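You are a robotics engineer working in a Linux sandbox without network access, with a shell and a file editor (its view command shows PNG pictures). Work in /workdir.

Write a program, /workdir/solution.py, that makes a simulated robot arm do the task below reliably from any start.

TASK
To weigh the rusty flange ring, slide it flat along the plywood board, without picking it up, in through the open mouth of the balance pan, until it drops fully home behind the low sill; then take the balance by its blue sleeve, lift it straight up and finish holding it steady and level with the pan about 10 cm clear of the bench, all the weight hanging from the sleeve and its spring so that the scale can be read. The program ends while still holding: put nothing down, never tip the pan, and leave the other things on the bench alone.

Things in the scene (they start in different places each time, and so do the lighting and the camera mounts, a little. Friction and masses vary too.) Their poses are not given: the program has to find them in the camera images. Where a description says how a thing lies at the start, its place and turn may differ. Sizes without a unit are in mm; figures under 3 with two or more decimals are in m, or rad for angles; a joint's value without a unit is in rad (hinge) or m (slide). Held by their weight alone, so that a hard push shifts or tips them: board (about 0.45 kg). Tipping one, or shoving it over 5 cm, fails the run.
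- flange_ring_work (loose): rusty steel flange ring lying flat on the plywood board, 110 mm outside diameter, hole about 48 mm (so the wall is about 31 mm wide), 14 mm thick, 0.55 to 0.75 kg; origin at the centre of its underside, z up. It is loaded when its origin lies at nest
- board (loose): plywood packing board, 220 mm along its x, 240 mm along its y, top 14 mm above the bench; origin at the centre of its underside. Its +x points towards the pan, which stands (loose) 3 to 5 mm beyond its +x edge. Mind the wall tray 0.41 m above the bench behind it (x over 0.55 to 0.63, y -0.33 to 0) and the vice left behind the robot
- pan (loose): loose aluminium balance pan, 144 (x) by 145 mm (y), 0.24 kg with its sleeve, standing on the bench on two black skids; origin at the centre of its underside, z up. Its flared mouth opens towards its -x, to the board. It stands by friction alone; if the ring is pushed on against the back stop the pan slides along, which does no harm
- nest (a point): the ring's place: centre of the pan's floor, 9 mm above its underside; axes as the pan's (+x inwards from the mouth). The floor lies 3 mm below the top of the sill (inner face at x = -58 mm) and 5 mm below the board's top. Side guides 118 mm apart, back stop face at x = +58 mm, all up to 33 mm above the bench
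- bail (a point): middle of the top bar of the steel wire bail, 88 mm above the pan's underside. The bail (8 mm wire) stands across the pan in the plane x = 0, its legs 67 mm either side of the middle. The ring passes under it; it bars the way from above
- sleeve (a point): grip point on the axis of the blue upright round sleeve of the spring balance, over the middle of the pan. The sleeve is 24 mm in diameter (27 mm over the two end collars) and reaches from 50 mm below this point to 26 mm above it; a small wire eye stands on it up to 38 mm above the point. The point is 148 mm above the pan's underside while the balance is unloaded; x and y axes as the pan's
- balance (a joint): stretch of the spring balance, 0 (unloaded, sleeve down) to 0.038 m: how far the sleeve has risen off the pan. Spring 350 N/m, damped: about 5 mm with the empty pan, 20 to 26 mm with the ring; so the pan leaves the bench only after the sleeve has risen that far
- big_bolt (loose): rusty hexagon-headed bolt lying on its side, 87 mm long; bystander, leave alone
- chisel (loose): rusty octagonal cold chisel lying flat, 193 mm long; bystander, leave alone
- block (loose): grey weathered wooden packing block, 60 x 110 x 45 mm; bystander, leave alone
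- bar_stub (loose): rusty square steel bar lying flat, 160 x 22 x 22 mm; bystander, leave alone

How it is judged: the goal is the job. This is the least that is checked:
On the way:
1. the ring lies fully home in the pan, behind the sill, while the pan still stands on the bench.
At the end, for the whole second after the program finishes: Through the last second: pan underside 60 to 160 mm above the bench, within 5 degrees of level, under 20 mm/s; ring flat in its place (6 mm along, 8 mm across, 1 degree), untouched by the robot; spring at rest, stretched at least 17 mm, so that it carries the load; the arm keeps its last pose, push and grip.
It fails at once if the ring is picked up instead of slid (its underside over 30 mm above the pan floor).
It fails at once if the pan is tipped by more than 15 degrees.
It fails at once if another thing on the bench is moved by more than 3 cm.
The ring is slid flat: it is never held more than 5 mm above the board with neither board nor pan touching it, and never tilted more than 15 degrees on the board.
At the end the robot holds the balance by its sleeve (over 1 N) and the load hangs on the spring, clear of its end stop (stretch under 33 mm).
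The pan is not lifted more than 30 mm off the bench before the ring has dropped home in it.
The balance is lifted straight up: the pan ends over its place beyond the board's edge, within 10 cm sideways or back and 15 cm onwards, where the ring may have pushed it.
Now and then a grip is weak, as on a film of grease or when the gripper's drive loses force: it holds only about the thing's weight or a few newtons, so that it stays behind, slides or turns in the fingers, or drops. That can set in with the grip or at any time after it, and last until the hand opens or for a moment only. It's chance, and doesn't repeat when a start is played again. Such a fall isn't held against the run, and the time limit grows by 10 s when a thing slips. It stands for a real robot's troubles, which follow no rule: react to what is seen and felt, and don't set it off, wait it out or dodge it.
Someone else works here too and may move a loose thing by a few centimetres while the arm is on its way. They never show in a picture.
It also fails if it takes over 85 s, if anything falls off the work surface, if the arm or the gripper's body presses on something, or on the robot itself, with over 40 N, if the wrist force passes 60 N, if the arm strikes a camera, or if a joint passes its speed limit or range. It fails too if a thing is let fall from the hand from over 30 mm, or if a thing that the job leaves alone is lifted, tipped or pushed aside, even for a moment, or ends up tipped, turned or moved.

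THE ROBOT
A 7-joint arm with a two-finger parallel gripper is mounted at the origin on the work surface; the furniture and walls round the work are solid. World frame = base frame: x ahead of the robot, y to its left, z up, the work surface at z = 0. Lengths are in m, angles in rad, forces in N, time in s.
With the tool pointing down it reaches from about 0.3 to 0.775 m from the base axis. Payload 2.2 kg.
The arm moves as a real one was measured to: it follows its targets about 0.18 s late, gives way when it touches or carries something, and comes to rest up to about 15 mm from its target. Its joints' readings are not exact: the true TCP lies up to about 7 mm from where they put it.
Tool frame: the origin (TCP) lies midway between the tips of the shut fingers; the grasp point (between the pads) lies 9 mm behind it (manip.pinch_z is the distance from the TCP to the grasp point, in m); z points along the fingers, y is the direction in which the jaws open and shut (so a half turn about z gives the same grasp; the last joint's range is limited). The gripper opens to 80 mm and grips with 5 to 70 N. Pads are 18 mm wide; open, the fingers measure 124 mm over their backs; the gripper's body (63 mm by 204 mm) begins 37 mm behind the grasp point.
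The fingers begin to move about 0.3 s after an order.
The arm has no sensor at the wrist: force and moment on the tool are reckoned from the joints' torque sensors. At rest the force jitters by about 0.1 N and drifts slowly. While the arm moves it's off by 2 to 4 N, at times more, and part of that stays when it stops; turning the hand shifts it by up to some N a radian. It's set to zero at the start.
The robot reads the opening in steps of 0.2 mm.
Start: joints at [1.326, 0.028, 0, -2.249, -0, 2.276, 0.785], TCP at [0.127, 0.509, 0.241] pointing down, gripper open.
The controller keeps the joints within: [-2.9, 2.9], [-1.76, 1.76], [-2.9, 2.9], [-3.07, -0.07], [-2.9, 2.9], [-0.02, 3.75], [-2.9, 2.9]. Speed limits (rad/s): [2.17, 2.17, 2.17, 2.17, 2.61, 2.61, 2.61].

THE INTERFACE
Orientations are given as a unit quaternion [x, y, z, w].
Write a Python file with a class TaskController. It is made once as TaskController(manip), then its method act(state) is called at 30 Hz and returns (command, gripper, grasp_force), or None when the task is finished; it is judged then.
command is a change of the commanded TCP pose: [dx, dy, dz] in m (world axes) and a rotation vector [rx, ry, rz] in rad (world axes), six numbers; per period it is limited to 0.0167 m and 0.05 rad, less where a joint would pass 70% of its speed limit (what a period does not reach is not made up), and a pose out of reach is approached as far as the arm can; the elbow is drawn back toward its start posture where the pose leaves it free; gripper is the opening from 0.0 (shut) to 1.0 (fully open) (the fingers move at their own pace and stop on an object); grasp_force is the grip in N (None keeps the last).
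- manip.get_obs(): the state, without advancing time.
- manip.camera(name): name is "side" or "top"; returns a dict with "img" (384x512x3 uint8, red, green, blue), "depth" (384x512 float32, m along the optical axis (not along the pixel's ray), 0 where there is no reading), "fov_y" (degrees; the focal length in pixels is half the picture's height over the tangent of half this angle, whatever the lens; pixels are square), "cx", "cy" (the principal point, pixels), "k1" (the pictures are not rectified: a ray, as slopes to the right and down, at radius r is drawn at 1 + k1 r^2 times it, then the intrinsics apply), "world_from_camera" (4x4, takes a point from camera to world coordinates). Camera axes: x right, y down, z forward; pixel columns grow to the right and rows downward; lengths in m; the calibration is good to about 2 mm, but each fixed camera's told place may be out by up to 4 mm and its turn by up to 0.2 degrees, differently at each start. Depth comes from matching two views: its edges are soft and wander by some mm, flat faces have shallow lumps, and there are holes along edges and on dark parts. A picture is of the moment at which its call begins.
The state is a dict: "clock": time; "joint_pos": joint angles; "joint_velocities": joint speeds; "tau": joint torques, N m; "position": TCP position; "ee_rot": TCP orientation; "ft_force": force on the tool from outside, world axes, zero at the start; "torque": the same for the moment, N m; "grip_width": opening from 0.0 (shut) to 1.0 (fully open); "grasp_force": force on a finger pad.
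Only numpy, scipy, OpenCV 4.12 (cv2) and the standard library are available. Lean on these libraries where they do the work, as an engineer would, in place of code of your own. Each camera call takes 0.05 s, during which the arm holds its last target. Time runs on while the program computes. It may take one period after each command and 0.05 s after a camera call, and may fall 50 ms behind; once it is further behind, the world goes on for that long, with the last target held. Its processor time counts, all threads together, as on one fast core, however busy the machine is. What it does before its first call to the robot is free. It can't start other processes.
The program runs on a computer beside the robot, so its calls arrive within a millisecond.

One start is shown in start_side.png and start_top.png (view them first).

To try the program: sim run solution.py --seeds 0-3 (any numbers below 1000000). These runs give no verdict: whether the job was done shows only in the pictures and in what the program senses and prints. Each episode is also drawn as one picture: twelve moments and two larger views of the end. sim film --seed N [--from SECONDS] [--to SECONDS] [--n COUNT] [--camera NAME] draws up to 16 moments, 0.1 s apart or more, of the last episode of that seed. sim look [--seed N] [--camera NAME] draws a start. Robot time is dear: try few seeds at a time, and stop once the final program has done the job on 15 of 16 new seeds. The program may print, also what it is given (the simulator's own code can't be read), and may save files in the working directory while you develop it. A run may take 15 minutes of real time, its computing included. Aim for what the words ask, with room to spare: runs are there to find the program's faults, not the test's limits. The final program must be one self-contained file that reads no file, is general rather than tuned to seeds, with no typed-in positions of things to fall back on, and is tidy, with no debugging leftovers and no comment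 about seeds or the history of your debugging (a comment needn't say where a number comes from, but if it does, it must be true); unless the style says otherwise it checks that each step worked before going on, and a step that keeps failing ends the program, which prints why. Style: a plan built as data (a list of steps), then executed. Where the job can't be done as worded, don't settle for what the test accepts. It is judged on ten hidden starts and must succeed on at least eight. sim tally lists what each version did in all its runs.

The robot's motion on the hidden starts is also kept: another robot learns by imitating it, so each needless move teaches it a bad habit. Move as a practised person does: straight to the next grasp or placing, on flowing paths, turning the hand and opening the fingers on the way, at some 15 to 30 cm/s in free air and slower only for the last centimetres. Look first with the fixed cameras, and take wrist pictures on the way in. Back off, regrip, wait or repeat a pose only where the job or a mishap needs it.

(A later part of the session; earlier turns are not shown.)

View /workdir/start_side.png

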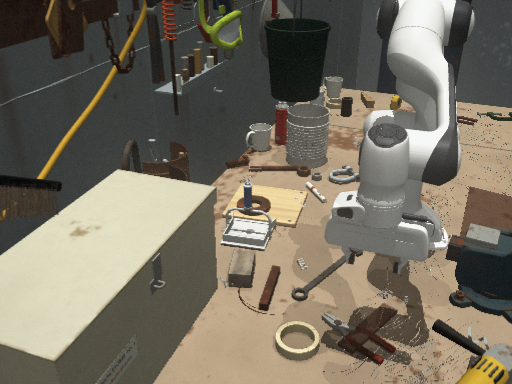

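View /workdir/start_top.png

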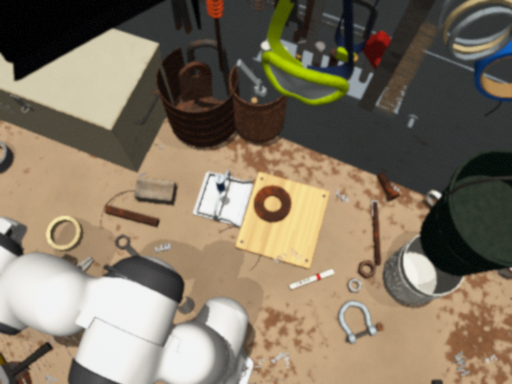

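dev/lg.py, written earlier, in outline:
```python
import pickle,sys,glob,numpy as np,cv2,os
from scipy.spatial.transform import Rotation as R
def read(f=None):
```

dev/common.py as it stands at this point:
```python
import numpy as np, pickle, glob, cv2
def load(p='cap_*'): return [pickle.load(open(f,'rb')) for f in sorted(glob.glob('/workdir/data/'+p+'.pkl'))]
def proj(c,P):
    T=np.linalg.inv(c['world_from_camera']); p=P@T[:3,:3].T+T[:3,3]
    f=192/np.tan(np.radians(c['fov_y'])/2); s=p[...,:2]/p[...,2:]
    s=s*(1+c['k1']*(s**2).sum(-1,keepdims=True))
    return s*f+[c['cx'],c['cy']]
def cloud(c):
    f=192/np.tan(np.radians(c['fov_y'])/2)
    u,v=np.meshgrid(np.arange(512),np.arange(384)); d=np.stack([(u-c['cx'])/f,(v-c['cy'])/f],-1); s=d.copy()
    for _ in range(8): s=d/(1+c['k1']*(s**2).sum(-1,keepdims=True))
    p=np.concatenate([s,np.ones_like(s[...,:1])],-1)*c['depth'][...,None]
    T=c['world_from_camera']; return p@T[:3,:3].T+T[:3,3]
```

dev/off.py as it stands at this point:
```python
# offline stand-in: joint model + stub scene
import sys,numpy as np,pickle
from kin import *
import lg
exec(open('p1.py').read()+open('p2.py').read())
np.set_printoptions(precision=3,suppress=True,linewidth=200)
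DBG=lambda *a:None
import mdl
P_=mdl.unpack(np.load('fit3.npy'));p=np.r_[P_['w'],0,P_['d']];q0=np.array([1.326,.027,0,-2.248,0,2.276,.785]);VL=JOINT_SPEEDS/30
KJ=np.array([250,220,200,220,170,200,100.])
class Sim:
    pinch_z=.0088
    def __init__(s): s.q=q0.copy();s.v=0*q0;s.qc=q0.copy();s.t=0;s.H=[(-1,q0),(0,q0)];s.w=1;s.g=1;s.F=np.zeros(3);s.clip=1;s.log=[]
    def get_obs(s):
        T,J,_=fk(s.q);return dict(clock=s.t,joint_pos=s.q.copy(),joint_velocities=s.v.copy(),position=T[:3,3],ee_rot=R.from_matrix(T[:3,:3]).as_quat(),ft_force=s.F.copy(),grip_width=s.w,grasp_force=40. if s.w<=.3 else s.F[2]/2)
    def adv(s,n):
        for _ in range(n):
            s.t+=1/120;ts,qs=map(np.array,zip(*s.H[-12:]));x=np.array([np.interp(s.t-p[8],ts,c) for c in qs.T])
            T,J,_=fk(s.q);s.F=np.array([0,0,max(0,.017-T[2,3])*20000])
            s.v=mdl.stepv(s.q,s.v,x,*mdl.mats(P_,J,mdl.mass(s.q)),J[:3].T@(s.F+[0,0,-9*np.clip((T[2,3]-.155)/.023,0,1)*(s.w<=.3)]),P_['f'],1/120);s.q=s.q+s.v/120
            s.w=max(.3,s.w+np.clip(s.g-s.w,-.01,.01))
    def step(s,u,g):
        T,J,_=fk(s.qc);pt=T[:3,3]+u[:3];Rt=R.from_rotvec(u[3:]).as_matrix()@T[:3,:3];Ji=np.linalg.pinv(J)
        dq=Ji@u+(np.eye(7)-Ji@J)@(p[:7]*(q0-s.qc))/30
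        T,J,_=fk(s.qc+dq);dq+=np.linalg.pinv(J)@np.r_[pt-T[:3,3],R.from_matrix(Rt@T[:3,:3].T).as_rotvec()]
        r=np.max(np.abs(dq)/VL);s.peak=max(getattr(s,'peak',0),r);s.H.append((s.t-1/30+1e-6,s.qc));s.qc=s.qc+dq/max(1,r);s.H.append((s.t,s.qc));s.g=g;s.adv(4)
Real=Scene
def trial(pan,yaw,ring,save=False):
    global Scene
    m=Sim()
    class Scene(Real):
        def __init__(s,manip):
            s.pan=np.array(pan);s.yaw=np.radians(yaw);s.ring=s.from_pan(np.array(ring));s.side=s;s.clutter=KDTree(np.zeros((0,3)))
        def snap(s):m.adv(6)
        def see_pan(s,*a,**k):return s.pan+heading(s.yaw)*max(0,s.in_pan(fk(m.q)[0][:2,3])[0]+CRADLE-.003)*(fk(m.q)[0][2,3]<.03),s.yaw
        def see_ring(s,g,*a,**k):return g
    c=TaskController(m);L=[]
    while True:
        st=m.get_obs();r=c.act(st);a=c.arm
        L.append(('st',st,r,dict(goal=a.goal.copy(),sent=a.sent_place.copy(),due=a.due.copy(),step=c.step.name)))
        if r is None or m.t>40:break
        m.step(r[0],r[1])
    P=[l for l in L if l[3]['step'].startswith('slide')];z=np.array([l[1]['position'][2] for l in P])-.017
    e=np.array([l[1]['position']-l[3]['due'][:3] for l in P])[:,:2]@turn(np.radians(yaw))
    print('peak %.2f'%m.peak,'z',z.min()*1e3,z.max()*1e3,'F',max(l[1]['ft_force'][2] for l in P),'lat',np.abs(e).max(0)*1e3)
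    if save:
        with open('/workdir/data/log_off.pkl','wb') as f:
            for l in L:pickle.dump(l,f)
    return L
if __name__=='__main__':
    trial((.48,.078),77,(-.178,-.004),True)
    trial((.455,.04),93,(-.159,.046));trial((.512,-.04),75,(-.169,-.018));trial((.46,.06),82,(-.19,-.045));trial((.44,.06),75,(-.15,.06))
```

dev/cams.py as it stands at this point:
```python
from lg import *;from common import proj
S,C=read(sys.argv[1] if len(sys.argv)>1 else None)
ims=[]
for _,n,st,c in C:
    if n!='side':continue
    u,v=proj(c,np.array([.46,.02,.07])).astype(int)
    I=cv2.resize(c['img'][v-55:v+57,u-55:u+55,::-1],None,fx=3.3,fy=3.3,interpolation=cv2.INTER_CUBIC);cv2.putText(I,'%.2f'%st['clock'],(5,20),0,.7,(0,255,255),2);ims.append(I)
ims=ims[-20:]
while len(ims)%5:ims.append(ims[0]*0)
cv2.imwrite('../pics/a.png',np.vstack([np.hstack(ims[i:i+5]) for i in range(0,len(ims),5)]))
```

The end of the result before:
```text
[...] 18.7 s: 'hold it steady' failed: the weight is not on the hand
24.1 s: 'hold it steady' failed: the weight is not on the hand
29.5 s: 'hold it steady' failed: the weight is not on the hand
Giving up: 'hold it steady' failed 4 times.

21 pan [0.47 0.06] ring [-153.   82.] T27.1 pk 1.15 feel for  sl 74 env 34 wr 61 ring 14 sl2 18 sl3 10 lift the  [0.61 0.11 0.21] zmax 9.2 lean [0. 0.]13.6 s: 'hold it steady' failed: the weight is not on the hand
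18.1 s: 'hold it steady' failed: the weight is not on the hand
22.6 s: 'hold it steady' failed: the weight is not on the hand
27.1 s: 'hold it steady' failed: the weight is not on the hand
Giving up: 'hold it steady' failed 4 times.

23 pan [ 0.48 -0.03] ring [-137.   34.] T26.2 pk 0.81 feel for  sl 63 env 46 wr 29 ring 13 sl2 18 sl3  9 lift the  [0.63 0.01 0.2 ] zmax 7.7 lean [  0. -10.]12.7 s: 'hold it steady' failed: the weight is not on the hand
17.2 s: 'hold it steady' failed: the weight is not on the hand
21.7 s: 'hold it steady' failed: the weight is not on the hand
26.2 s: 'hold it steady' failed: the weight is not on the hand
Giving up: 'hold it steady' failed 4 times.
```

```bash
cd /workdir/dev; sed -i 's/ft_force=s.F.copy()/ft_force=s.F+[0,0,-9*np.clip((T[2,3]-.155)\/.023,0,1)*(s.w<=.3)]/' off.py; cat p1.py p2.py wrap.py > try.py && cd .. && sim run dev/try.py --seeds 5-12 > dev/out1.txt; grep -vE "^ +[0-9.]+ (pan|ring|offset) " dev/out1.txt; echo; grep -E "^seed.*ran|^ +[0-4]\.[0-9]+ (ring|pan)" dev/out1.txt | awk '/seed/{printf "\n%s\n",$0;next}{printf "%s |",$0}' | tr -s ' '
```

```text
seed 5: ran (14.18 s, 0.07 s of it while the program computed)
  peaks (forces smoothed over 0.04 s; joint_speed as a share of its limit): {'wrist_N': 14.33, 'joint_speed': 0.43}
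  printed:
    LOG /workdir/data/log_223369_1927.pkl
      0.00 survey [0.484 0.034] 77.8562 [-154.077   41.536]
      4.98 touch [ 0.366 -0.168  0.016] [ 0.366 -0.168  0.011  1.01   0.   ] [-4.977  2.413 18.774] 9.4756
      8.27 home: pan moved [8.913 0.242] ring [3.925 3.203] hand [2.268 2.123]
      8.27 grasp [0. 0.]
      10.67 closing [-0.35   0.017  0.085]
      10.80 grip 0.023 39.9457 [-1.479 -1.075  2.465]
      12.80 held 0.023 39.9075 [-0.422 -1.761 -8.639] [ 0.368 -0.377 -4.207]
    12.9 s: the loaded balance hangs steady from its sleeve.
seed 6: ran (14.57 s, 0.07 s of it while the program computed)
  peaks (forces smoothed over 0.04 s; joint_speed as a share of its limit): {'wrist_N': 10.04, 'joint_speed': 0.44}
  printed:
    LOG /workdir/data/log_223369_1928.pkl
      0.00 survey [0.467 0.126] 86.6733 [-215.201   -2.047]
      4.78 touch [ 0.453 -0.164  0.017] [ 0.453 -0.165  0.012  1.52   0.   ] [-5.323 -0.989  6.11 ] 3.2683
      8.65 home: pan moved [ 4.635 -0.973] ring [4.213 3.128] hand [3.933 2.305]
      8.65 grasp [-25.   0.]
      11.08 closing [ 0.443  0.361 -1.218]
      11.22 grip 0.023 39.8913 [-1.212 -2.372 -0.238]
      13.18 held 0.023 39.8687 [  0.58   -0.399 -10.879] [ 0.142 -0.254 -4.035]
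    13.3 s: the loaded balance hangs steady from its sleeve.
seed 7: ran (11.92 s, 0.05 s of it while the program computed)
  peaks (forces smoothed over 0.04 s; joint_speed as a share of its limit): {'wrist_N': 7.44, 'joint_speed': 0.45}
  printed:
    LOG /workdir/data/log_223369_1926.pkl
      0.00 survey [0.485 0.115] 77.5432 [-218.325  -44.102]
      4.83 touch [ 0.48  -0.183  0.017] [ 0.48  -0.183  0.012  1.495  0.   ] [-6.72   3.879 18.487] 8.551
      8.83 home: pan moved [8.967 0.847] ring [-0.026 -1.105] hand [ 0.143 -0.158]
      8.83 grasp [-25.   0.]
    9.7 s: 'reach for the sleeve' failed: the pan is not to be seen where it should be
    Giving up: no recovery from 'reach for the sleeve': the pan is not to be seen where it should be
seed 8: ran (20.02 s, 0.1 s of it while the program computed)
  peaks (forces smoothed over 0.04 s; joint_speed as a share of its limit): {'wrist_N': 10.57, 'joint_speed': 0.45}
  printed:
    LOG /workdir/data/log_223369_1929.pkl
      0.00 survey [0.487 0.106] 87.7668 [-208.073  -17.247]
      4.92 touch [ 0.497 -0.178  0.017] [ 0.496 -0.179  0.012  1.561  0.   ] [-4.728  3.063 16.21 ] 9.0079
      8.65 home: pan moved [-2.121 -2.247] ring [ 5.848 -6.676] hand [6.17  3.364]
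      9.07 home: pan moved [ 4.869 -1.846] ring [ 1.412 -7.403] hand [2.52  2.602]
      9.07 grasp [-45.   0.]
    10.0 s: 'reach for the sleeve' failed: the ring is out of its place
      10.87 grasp [-45.   0.]
    11.5 s: 'reach for the sleeve' failed: the ring is out of its place
      12.37 grasp [-45.   0.]
    13.2 s: 'reach for the sleeve' failed: the ring is out of its place
      14.07 grasp [-45.   0.]
      16.40 closing [1.446 0.411 0.556]
      16.53 grip 0.023 39.8975 [-2.42   3.544  2.404]
      18.63 held 0.023 39.8896 [  0.677   3.735 -11.609] [-0.439 -0.151 -3.524]
    18.7 s: the loaded balance hangs steady from its sleeve.
seed 9: ran (14.04 s, 0.06 s of it while the program computed)
  peaks (forces smoothed over 0.04 s; joint_speed as a share of its limit): {'wrist_N': 9.17, 'joint_speed': 0.43}
  printed:
    LOG /workdir/data/log_223399_1959.pkl
      0.00 survey [0.447 0.079] 90.9058 [-147.821   26.223]
      4.74 touch [ 0.403 -0.142  0.017] [ 0.403 -0.142  0.011  1.388  0.   ] [-7.435  0.048 13.362] 7.1169
      7.92 home: pan moved [ 7.313 -0.872] ring [ 6.689 -2.532] hand [ 2.436 -1.688]
      7.92 grasp [0. 0.]
      10.56 closing [-1.242 -0.341  0.13 ]
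      10.69 grip 0.023 39.9564 [-2.104  0.144 -1.488]
      12.66 held 0.023 39.9162 [ 0.273  0.252 -8.981] [ 0.343  0.022 -4.041]
    12.7 s: the loaded balance hangs steady from its sleeve.
seed 10: ran (2.41 s, 0.21 s of it while the program computed)
  peaks (forces smoothed over 0.04 s; joint_speed as a share of its limit): {'wrist_N': 0.04, 'joint_speed': 0.0}
  printed:
    LOG /workdir/data/log_223399_1962.pkl
    0.0 s: 'survey the bench' failed: the ring is not to be seen where it should be
    0.3 s: 'survey the bench' failed: the ring is not to be seen where it should be
    0.6 s: 'survey the bench' failed: the ring is not to be seen where it should be
    1.0 s: 'survey the bench' failed: the ring is not to be seen where it should be
    Giving up: 'survey the bench' failed 4 times.
seed 11: ran (9.37 s, 0.07 s of it while the program computed)
  peaks (forces smoothed over 0.04 s; joint_speed as a share of its limit): {'wrist_N': 7.78, 'joint_speed': 0.4}
  printed:
    LOG /workdir/data/log_223400_1965.pkl
      0.00 survey [0.476 0.126] 75.1089 [-164.735  -37.357]
      4.66 touch [ 0.473 -0.117  0.017] [ 0.473 -0.118  0.012  1.53   0.   ] [-2.721 -0.509 13.445] 6.6012
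    5.7 s: 'slide the ring home' failed: the pan is not to be seen where it should be
    7.2 s: 'reach behind the ring' failed: the ring is not to be seen where it should be
    Giving up: no recovery from 'reach behind the ring': the pan is not to be seen where it should be
seed 12: ran (14.82 s, 0.05 s of it while the program computed)
  peaks (forces smoothed over 0.04 s; joint_speed as a share of its limit): {'wrist_N': 10.32, 'joint_speed': 0.41}
  printed:
    LOG /workdir/data/log_223412_1983.pkl
      0.00 survey [0.477 0.082] 89.0325 [-201.676   10.707]
      4.87 touch [ 0.458 -0.195  0.017] [ 0.458 -0.195  0.012  1.512  0.   ] [-7.519  0.506 10.849] 6.0448
      8.63 home: pan moved [ 5.672 -0.219] ring [3.755 2.344] hand [3.148 1.309]
      8.63 grasp [0. 0.]
      11.27 closing [-1.181 -0.398  0.101]
      11.40 grip 0.023 39.9009 [-5.442 -2.119  0.178]
      13.43 held 0.023 39.9026 [-3.719  2.418 -9.314] [ 0.551 -0.091 -4.063]
    13.5 s: the loaded balance hangs steady from its sleeve.
seed 5 drawn, picture: /workdir/pics/film_21_5.png
seed 6 drawn, picture: /workdir/pics/film_21_6.png
seed 7 drawn, picture: /workdir/pics/film_21_7.png
seed 8 drawn, picture: /workdir/pics/film_21_8.png
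seed 9 drawn, picture: /workdir/pics/film_21_9.png
seed 10 drawn, picture: /workdir/pics/film_21_10.png
seed 11 drawn, picture: /workdir/pics/film_21_11.png
seed 12 drawn, picture: /workdir/pics/film_21_12.png
8 run


seed 5: ran (14.18 s, 0.07 s of it while the program computed)
 0.00 pan [ 1.37 -2.721] 0.0 0.9517 | 0.00 ring [-151.58 42.02] 0.9556 | 2.57 pan [0.507 0.315] 0.0 0.9624 | 2.57 ring [-154.082 41.443] 0.9593 | 3.32 pan [0.327 0.135] 0.0 0.9468 | 3.32 ring [-155.487 42.596] 0.9618 | 4.00 pan [0.392 0.344] 0.0 0.9442 | 4.00 ring [-156.802 42.566] 0.9796 |
seed 6: ran (14.57 s, 0.07 s of it while the program computed)
 0.00 pan [2.048 1.77 ] 0.0 0.9008 | 0.00 ring [-214.829 -1.831] 0.9578 | 2.67 pan [-0.03 -0.054] 0.0 0.9077 | 2.67 ring [-215.393 -2.217] 0.9564 | 3.32 pan [-0.419 0.099] 0.0 0.9113 | 3.32 ring [-215.367 -1.687] 0.9696 | 3.83 pan [0.011 0.148] 0.0 0.9019 | 3.83 ring [-215.931 -1.908] 0.9594 |
seed 7: ran (11.92 s, 0.05 s of it while the program computed)
 0.00 pan [0.735 1.102] 0.0 0.8504 | 0.00 ring [-218.523 -46.189] 0.9487 | 2.75 pan [-1.193 0.668] 0.0 0.8738 | 2.75 ring [-218.308 -44.024] 0.9538 | 3.40 pan [-1.195 0.662] 0.0 0.8681 | 3.40 ring [-218.518 -42.988] 0.9559 | 3.92 pan [-1.197 0.659] 0.0 0.8619 | 3.92 ring [-219.595 -42.106] 0.9097 |
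seed 8: ran (20.02 s, 0.1 s of it while the program computed)
 0.00 pan [-3.436 8.71 ] 0.0 0.5802 | 0.00 pan [-10.78 15.342] 9.07 0.6332 | 0.00 ring [-211.053 -33.694] 0.8513 | 2.83 pan [ 1.294 -9.08 ] 0.0 0.7805 | 2.83 ring [-207.969 -7.523] 0.8693 | 3.45 pan [ 0.975 -1.104] 0.0 0.8032 | 3.45 ring [-209.501 -7.744] 0.8547 | 3.97 pan [ 0.974 -1.11 ] 0.0 0.7976 | 3.97 ring [-208.659 -7.377] 0.8038 |
seed 9: ran (14.04 s, 0.06 s of it while the program computed)
 0.00 pan [11.515 2.246] 0.0 0.848 | 0.00 ring [-141.376 23.922] 0.8948 | 2.52 pan [0.338 0.106] 0.0 0.8345 | 2.52 ring [-147.82 26.179] 0.8927 | 3.24 pan [0.172 0.049] 0.0 0.8382 | 3.24 ring [-148.214 27.109] 0.8943 | 3.79 pan [0.265 0.122] 0.0 0.8388 | 3.79 ring [-149.239 26.6 ] 0.9173 |
seed 10: ran (2.41 s, 0.21 s of it while the program computed)
 0.00 pan [11.509 9.071] 0.0 0.7686 | 0.00 ring [-198.772 13.039] 0.4086 | 0.33 pan [11.491 9.086] 0.0 0.7821 | 0.33 ring [-198.876 13.195] 0.4049 | 0.64 pan [18.112 6.196] 0.0 0.7788 | 0.64 ring [-202.242 17.245] 0.4166 | 0.96 pan [11.503 9.075] 0.0 0.7652 | 0.96 ring [-196.945 13.778] 0.3986 |
seed 11: ran (9.37 s, 0.07 s of it while the program computed)
 0.00 pan [ 8.136 -11.394] 0.0 0.8982 | 0.00 ring [-167.668 -42.297] 0.8048 | 2.58 pan [4.024 4.005] 0.0 0.7503 | 2.58 ring [-164.429 -37.38 ] 0.7385 | 3.19 pan [4.527 2.104] 0.0 0.8081 | 3.19 ring [-164.538 -37.756] 0.7534 | 3.71 pan [2.097 3.478] 0.0 0.7642 | 3.71 ring [-163.762 -37.305] 0.6926 |
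seed 12: ran (14.82 s, 0.05 s of it while the program computed)
 0.00 pan [-1.153 -2.285] 0.0 0.9371 | 0.00 ring [-200.855 8.889] 0.9328 | 2.78 pan [0.123 1.006] 0.0 0.9165 | 2.78 ring [-201.605 11.023] 0.9347 | 3.40 pan [-0.169 0.387] 0.0 0.9374 | 3.40 ring [-201.89 11.449] 0.9511 | 3.92 pan [-0.139 0.465] 0.0 0.907 | 3.92 ring [-202.807 11.731] 0.9547 |
```

```bash
cd /workdir/dev; cat > f3.py <<'E'
from lg import *;from common import proj
exec(open('p1.py').read())
rows=[]
for nm,ks in eval(sys.argv[1]):
  S,C=read(nm);C=[c for c in C if c[1]=='side']
  class M:
    def camera(s,n):return C[0][3]
  cam=Camera(M(),'side');row=[]
  for k in ks:
    c=C[k][3];cam.load(c);u,v=proj(c,np.array([.47,.07,.03])).astype(int);s=(slice(v-48,v+37),slice(u-38,u+37));I=c['img'][s]
    F=np.dstack([aluminium(*cam.colour)[s],cam.height[s]>.06,rusty(*cam.colour)[s]])*[255,100,255]
    row+=[I[...,::-1],F.astype(np.uint8)]
  print(nm,np.exp(-cam.log_tables[:,0])*4-4)
  rows.append(cv2.resize(np.hstack(row),None,fx=4,fy=4,interpolation=0))
cv2.imwrite('../pics/a.png',np.vstack(rows))
E
python3 f3.py "[('223369_1926',[0,-3,-2]),('223369_1929',[0,1,9]),('223399_1962',[0,1,2]),('223400_1965',[0,4,6])]"; grep -A40 "^seed 7: ran" out1.txt | sed -n 12,42p;  grep -A40 "^seed 11: ran" out1.txt | sed -n 12,32p
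```

View /workdir/pics/a.png

```text
223369_1926 [217.00003 191.      157.     ]
223369_1929 [197.      164.00003 125.     ]
223399_1962 [165.00002 137.99998 108.     ]
223400_1965 [143.99997  122.000015  97.99999 ]
      3.92 pan [-1.197  0.659] 0.0 0.8619
      3.92 ring [-219.595  -42.106] 0.9097
      4.83 touch [ 0.48  -0.183  0.017] [ 0.48  -0.183  0.012  1.495  0.   ] [-6.72   3.879 18.487] 8.551
      5.83 pan [-1.192  0.657] 0.0 0.8685
      5.83 ring [-200.62   -34.929] 0.9051
      5.83 offset [-0.512 -3.694]
      6.32 pan [2.665 1.505] 0.0 0.8473
      6.32 ring [-168.652  -24.433] 0.9194
      6.32 offset [-0.085 -3.45 ]
      6.80 pan [2.669 1.495] 0.0 0.8377
      6.80 ring [-133.704  -14.283] 0.8774
      6.80 offset [ 0.754 -3.434]
      7.28 pan [2.668 1.517] 0.0 0.8484
      7.28 ring [-102.617   -7.024] 0.9161
      7.28 offset [ 2.085 -2.834]
      8.83 pan [8.967 0.847] 0.0 0.8347
      8.83 ring [-0.026 -1.105] 0.8281
      8.83 home: pan moved [8.967 0.847] ring [-0.026 -1.105] hand [ 0.143 -0.158]
      8.83 grasp [-25.   0.]
      9.72 pan [4.188 3.83 ] 0.0 0.6872
      9.72 pan [ 1.648 10.265] 4.298 0.5667
    9.7 s: 'reach for the sleeve' failed: the pan is not to be seen where it should be
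      10.57 pan [6.986 0.416] 0.0 0.7311
      10.57 pan [2.058 8.365] 4.0983 0.5944
    Giving up: no recovery from 'reach for the sleeve': the pan is not to be seen where it should be
seed 8: ran (20.02 s, 0.1 s of it while the program computed)
  peaks (forces smoothed over 0.04 s; joint_speed as a share of its limit): {'wrist_N': 10.57, 'joint_speed': 0.45}
  printed:
    LOG /workdir/data/log_223369_1929.pkl
      0.00 pan [-3.436  8.71 ] 0.0 0.5802
      3.71 pan [2.097 3.478] 0.0 0.7642
      3.71 ring [-163.762  -37.305] 0.6926
      4.66 touch [ 0.473 -0.117  0.017] [ 0.473 -0.118  0.012  1.53   0.   ] [-2.721 -0.509 13.445] 6.6012
      5.66 pan [5.947 4.511] 0.0 0.7036
      5.66 pan [ 2.618 12.762] 4.323 0.5454
    5.7 s: 'slide the ring home' failed: the pan is not to be seen where it should be
      6.51 pan [4.527 2.095] 0.0 0.7992
      6.51 ring [-140.44   -17.553] 0.6781
      6.51 pan [ 3.092 -0.335] 0.0 0.7574
      6.51 ring [-141.76  -18.01] 0.6443
      7.17 pan [2.592 1.573] 0.0 0.7303
      7.17 pan [5.181 3.128] 1.0523 0.6534
      7.17 ring [-146.351  -20.243] 0.5819
    7.2 s: 'reach behind the ring' failed: the ring is not to be seen where it should be
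      8.03 pan [5.014 0.054] 0.0 0.5591
      8.03 pan [7.126 3.436] 1.8583 0.4257
    Giving up: no recovery from 'reach behind the ring': the pan is not to be seen where it should be
seed 12: ran (14.82 s, 0.05 s of it while the program computed)
  peaks (forces smoothed over 0.04 s; joint_speed as a share of its limit): {'wrist_N': 10.32, 'joint_speed': 0.41}
  printed:
    LOG /workdir/data/log_223412_1983.pkl
```

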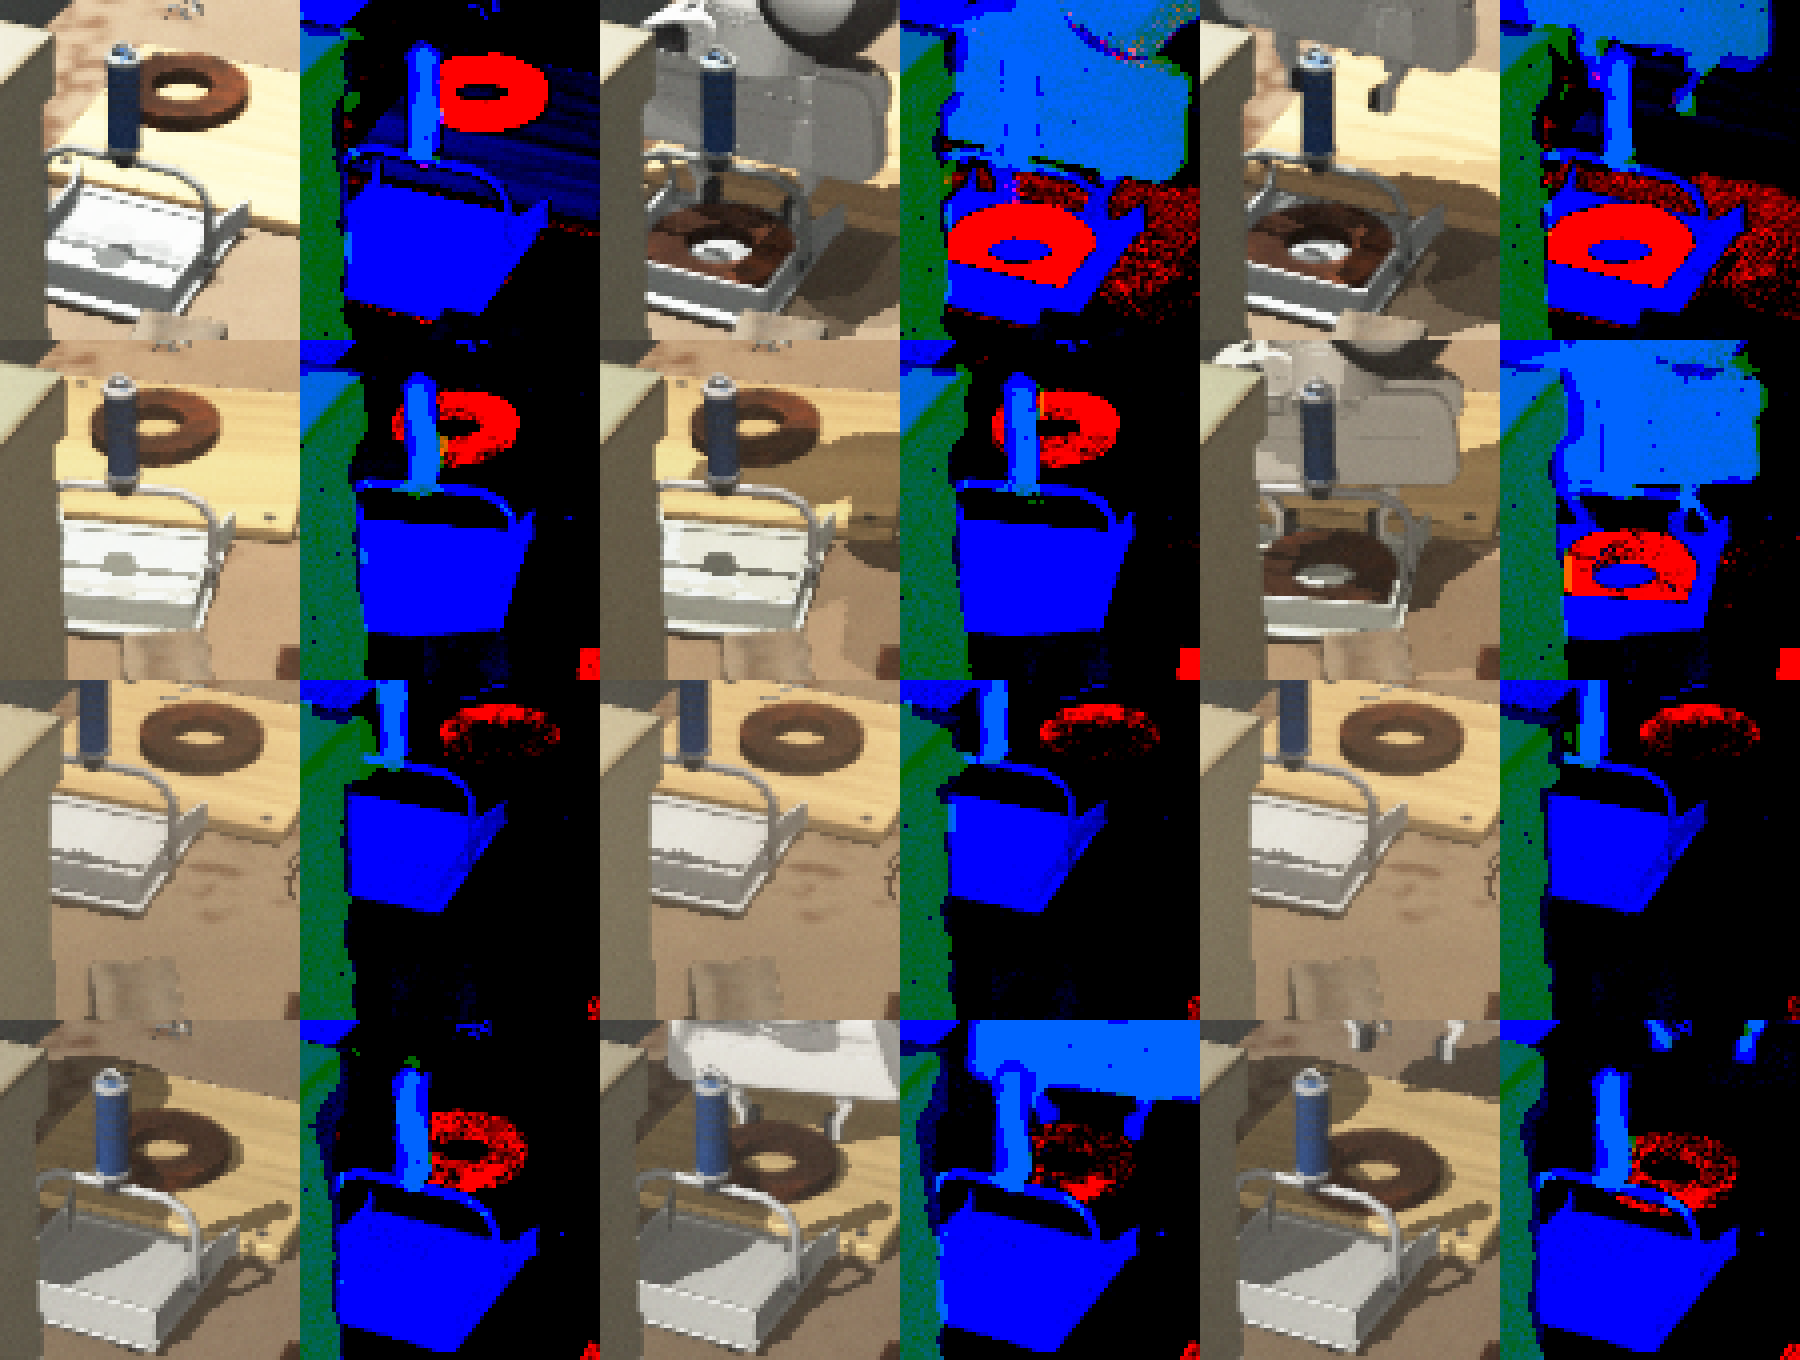

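```bash
cd /workdir/dev; cat > f4.py <<'E'
from lg import *;from common import proj,cloud
np.set_printoptions(precision=2,suppress=True,linewidth=220)
exec(open('p1.py').read())
ims=[];sides=[]
for f in sorted(glob.glob('../data/log_22[23]*'))[2:]:
  S,C=read(f);top=C[0][3];sd=[c[3] for c in C if c[1]=='side']
  class M:
    def camera(s,n):return top
  cam=Camera(M(),'top');b,yaw=find_board(cam);ring,_,sc=cam.fit(RING,rusty,b,.12,z=.014)
  out=[f[12:-4],'%.2f'%sc]
  for c in(top,sd[0],sd[1],sd[-1]):
    I=c['img'];P=cloud(c);bench=np.median(I[(np.abs(P[...,2])<.01)&(c['depth']>0)],0);blk=np.percentile(I.reshape(-1,3),1,0)
    uv=proj(c,np.column_stack([ring+circle(.04),[.028]*25])).round().astype(int);col=np.median(I[uv[:,1],uv[:,0]],0)
    u=lambda k:(lambda L:L[0]-1.15*L[1])(np.log((col-k*blk+4)/(bench-k*blk+4)))
    out.append('| %s %s'%(bench.astype(int),blk.astype(int))+(' %.2f %.2f'%(u(0),u(.8)) if c is not sd[-1] else ''))
  print(*out)
  u,v=proj(top,np.array([.46,.03,0])).astype(int);ims.append(cv2.resize(top['img'][v-55:v+55,u-105:u+105,::-1],None,fx=2.2,fy=2.2));sides.append(cv2.resize(sd[0]['img'][...,::-1],(462,346)))
while len(ims)%4:ims.append(ims[0]*0);sides.append(sides[0]*0)
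for n,L in(('a',ims),('b',sides)):cv2.imwrite('../pics/%s.png'%n,np.vstack([np.hstack(L[i:i+4]) for i in range(0,len(L),4)]))
E
python3 f4.py
```

View /workdir/pics/a.png

View /workdir/pics/b.png

```text
223116_1772 0.89 | [175 146 110] [1 2 0] 0.49 0.50 | [165 142 115] [13 21 16] 0.27 0.33 | [157 135 109] [15 20 15] 0.31 0.44 | [159 137 111] [16 20 16]
223116_1775 0.83 | [200 169 130] [0 1 0] 0.49 0.50 | [171 145 115] [13 16 12] 0.33 0.43 | [168 143 113] [18 17 13] 0.27 0.34 | [167 142 113] [20 17 13]
223117_1771 0.87 | [168 136  97] [2 2 0] 0.49 0.51 | [173 144 112] [11 18 14] 0.36 0.54 | [171 142 111] [12 19 14] 0.34 0.53 | [172 143 111] [14 19 15]
223117_1773 0.89 | [166 139 109] [2 1 1] 0.44 0.44 | [166 142 115] [ 9 14 11] 0.39 0.51 | [162 138 112] [10 15 12] 0.39 0.53 | [164 139 113] [12 16 13]
223369_1926 0.87 | [165 138 105] [0 1 0] 0.49 0.50 | [217 192 157] [19 22 17] 0.38 0.49 | [211 186 152] [24 22 17] 0.43 0.54 | [210 185 151] [22 22 17]
223369_1927 0.84 | [197 160 118] [0 0 0] 0.49 0.49 | [218 183 145] [ 8 12  9] 0.44 0.52 | [209 175 137] [ 9 12  9] 0.44 0.52 | [209 174 137] [10 13  9]
223369_1928 0.86 | [159 133 105] [1 1 0] 0.30 0.30 | [162 138 115] [ 7 13 10] 0.45 0.60 | [158 135 112] [ 8 13 10] 0.38 0.52 | [158 135 112] [10 14 11]
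223369_1929 0.86 | [202 161 113] [0 1 0] 0.51 0.52 | [197 164 125] [18 22 16] 0.26 0.37 | [189 156 119] [25 23 17] 0.11 0.16 | [190 157 120] [28 24 18]
223399_1959 0.86 | [182 153 116] [1 1 0] 0.49 0.50 | [197 169 138] [16 21 16] 0.28 0.35 | [196 169 137] [22 23 18] 0.29 0.36 | [194 167 136] [27 24 19]
223399_1962 0.86 | [176 144 109] [3 2 1] 0.33 0.33 | [165 138 108] [22 26 20] 0.18 0.26 | [165 138 108] [22 26 20] 0.16 0.23 | [165 138 108] [22 26 20]
223400_1965 0.93 | [169 141 110] [2 2 1] 0.45 0.47 | [144 122  98] [17 22 17] 0.21 0.33 | [140 118  95] [19 22 17] 0.24 0.37 | [140 118  95] [25 23 18]
223412_1983 0.85 | [183 155 121] [1 1 0] 0.47 0.47 | [204 178 146] [ 9 14 11] 0.40 0.50 | [198 172 141] [10 14 11] 0.43 0.54 | [196 171 140] [11 15 11]
```

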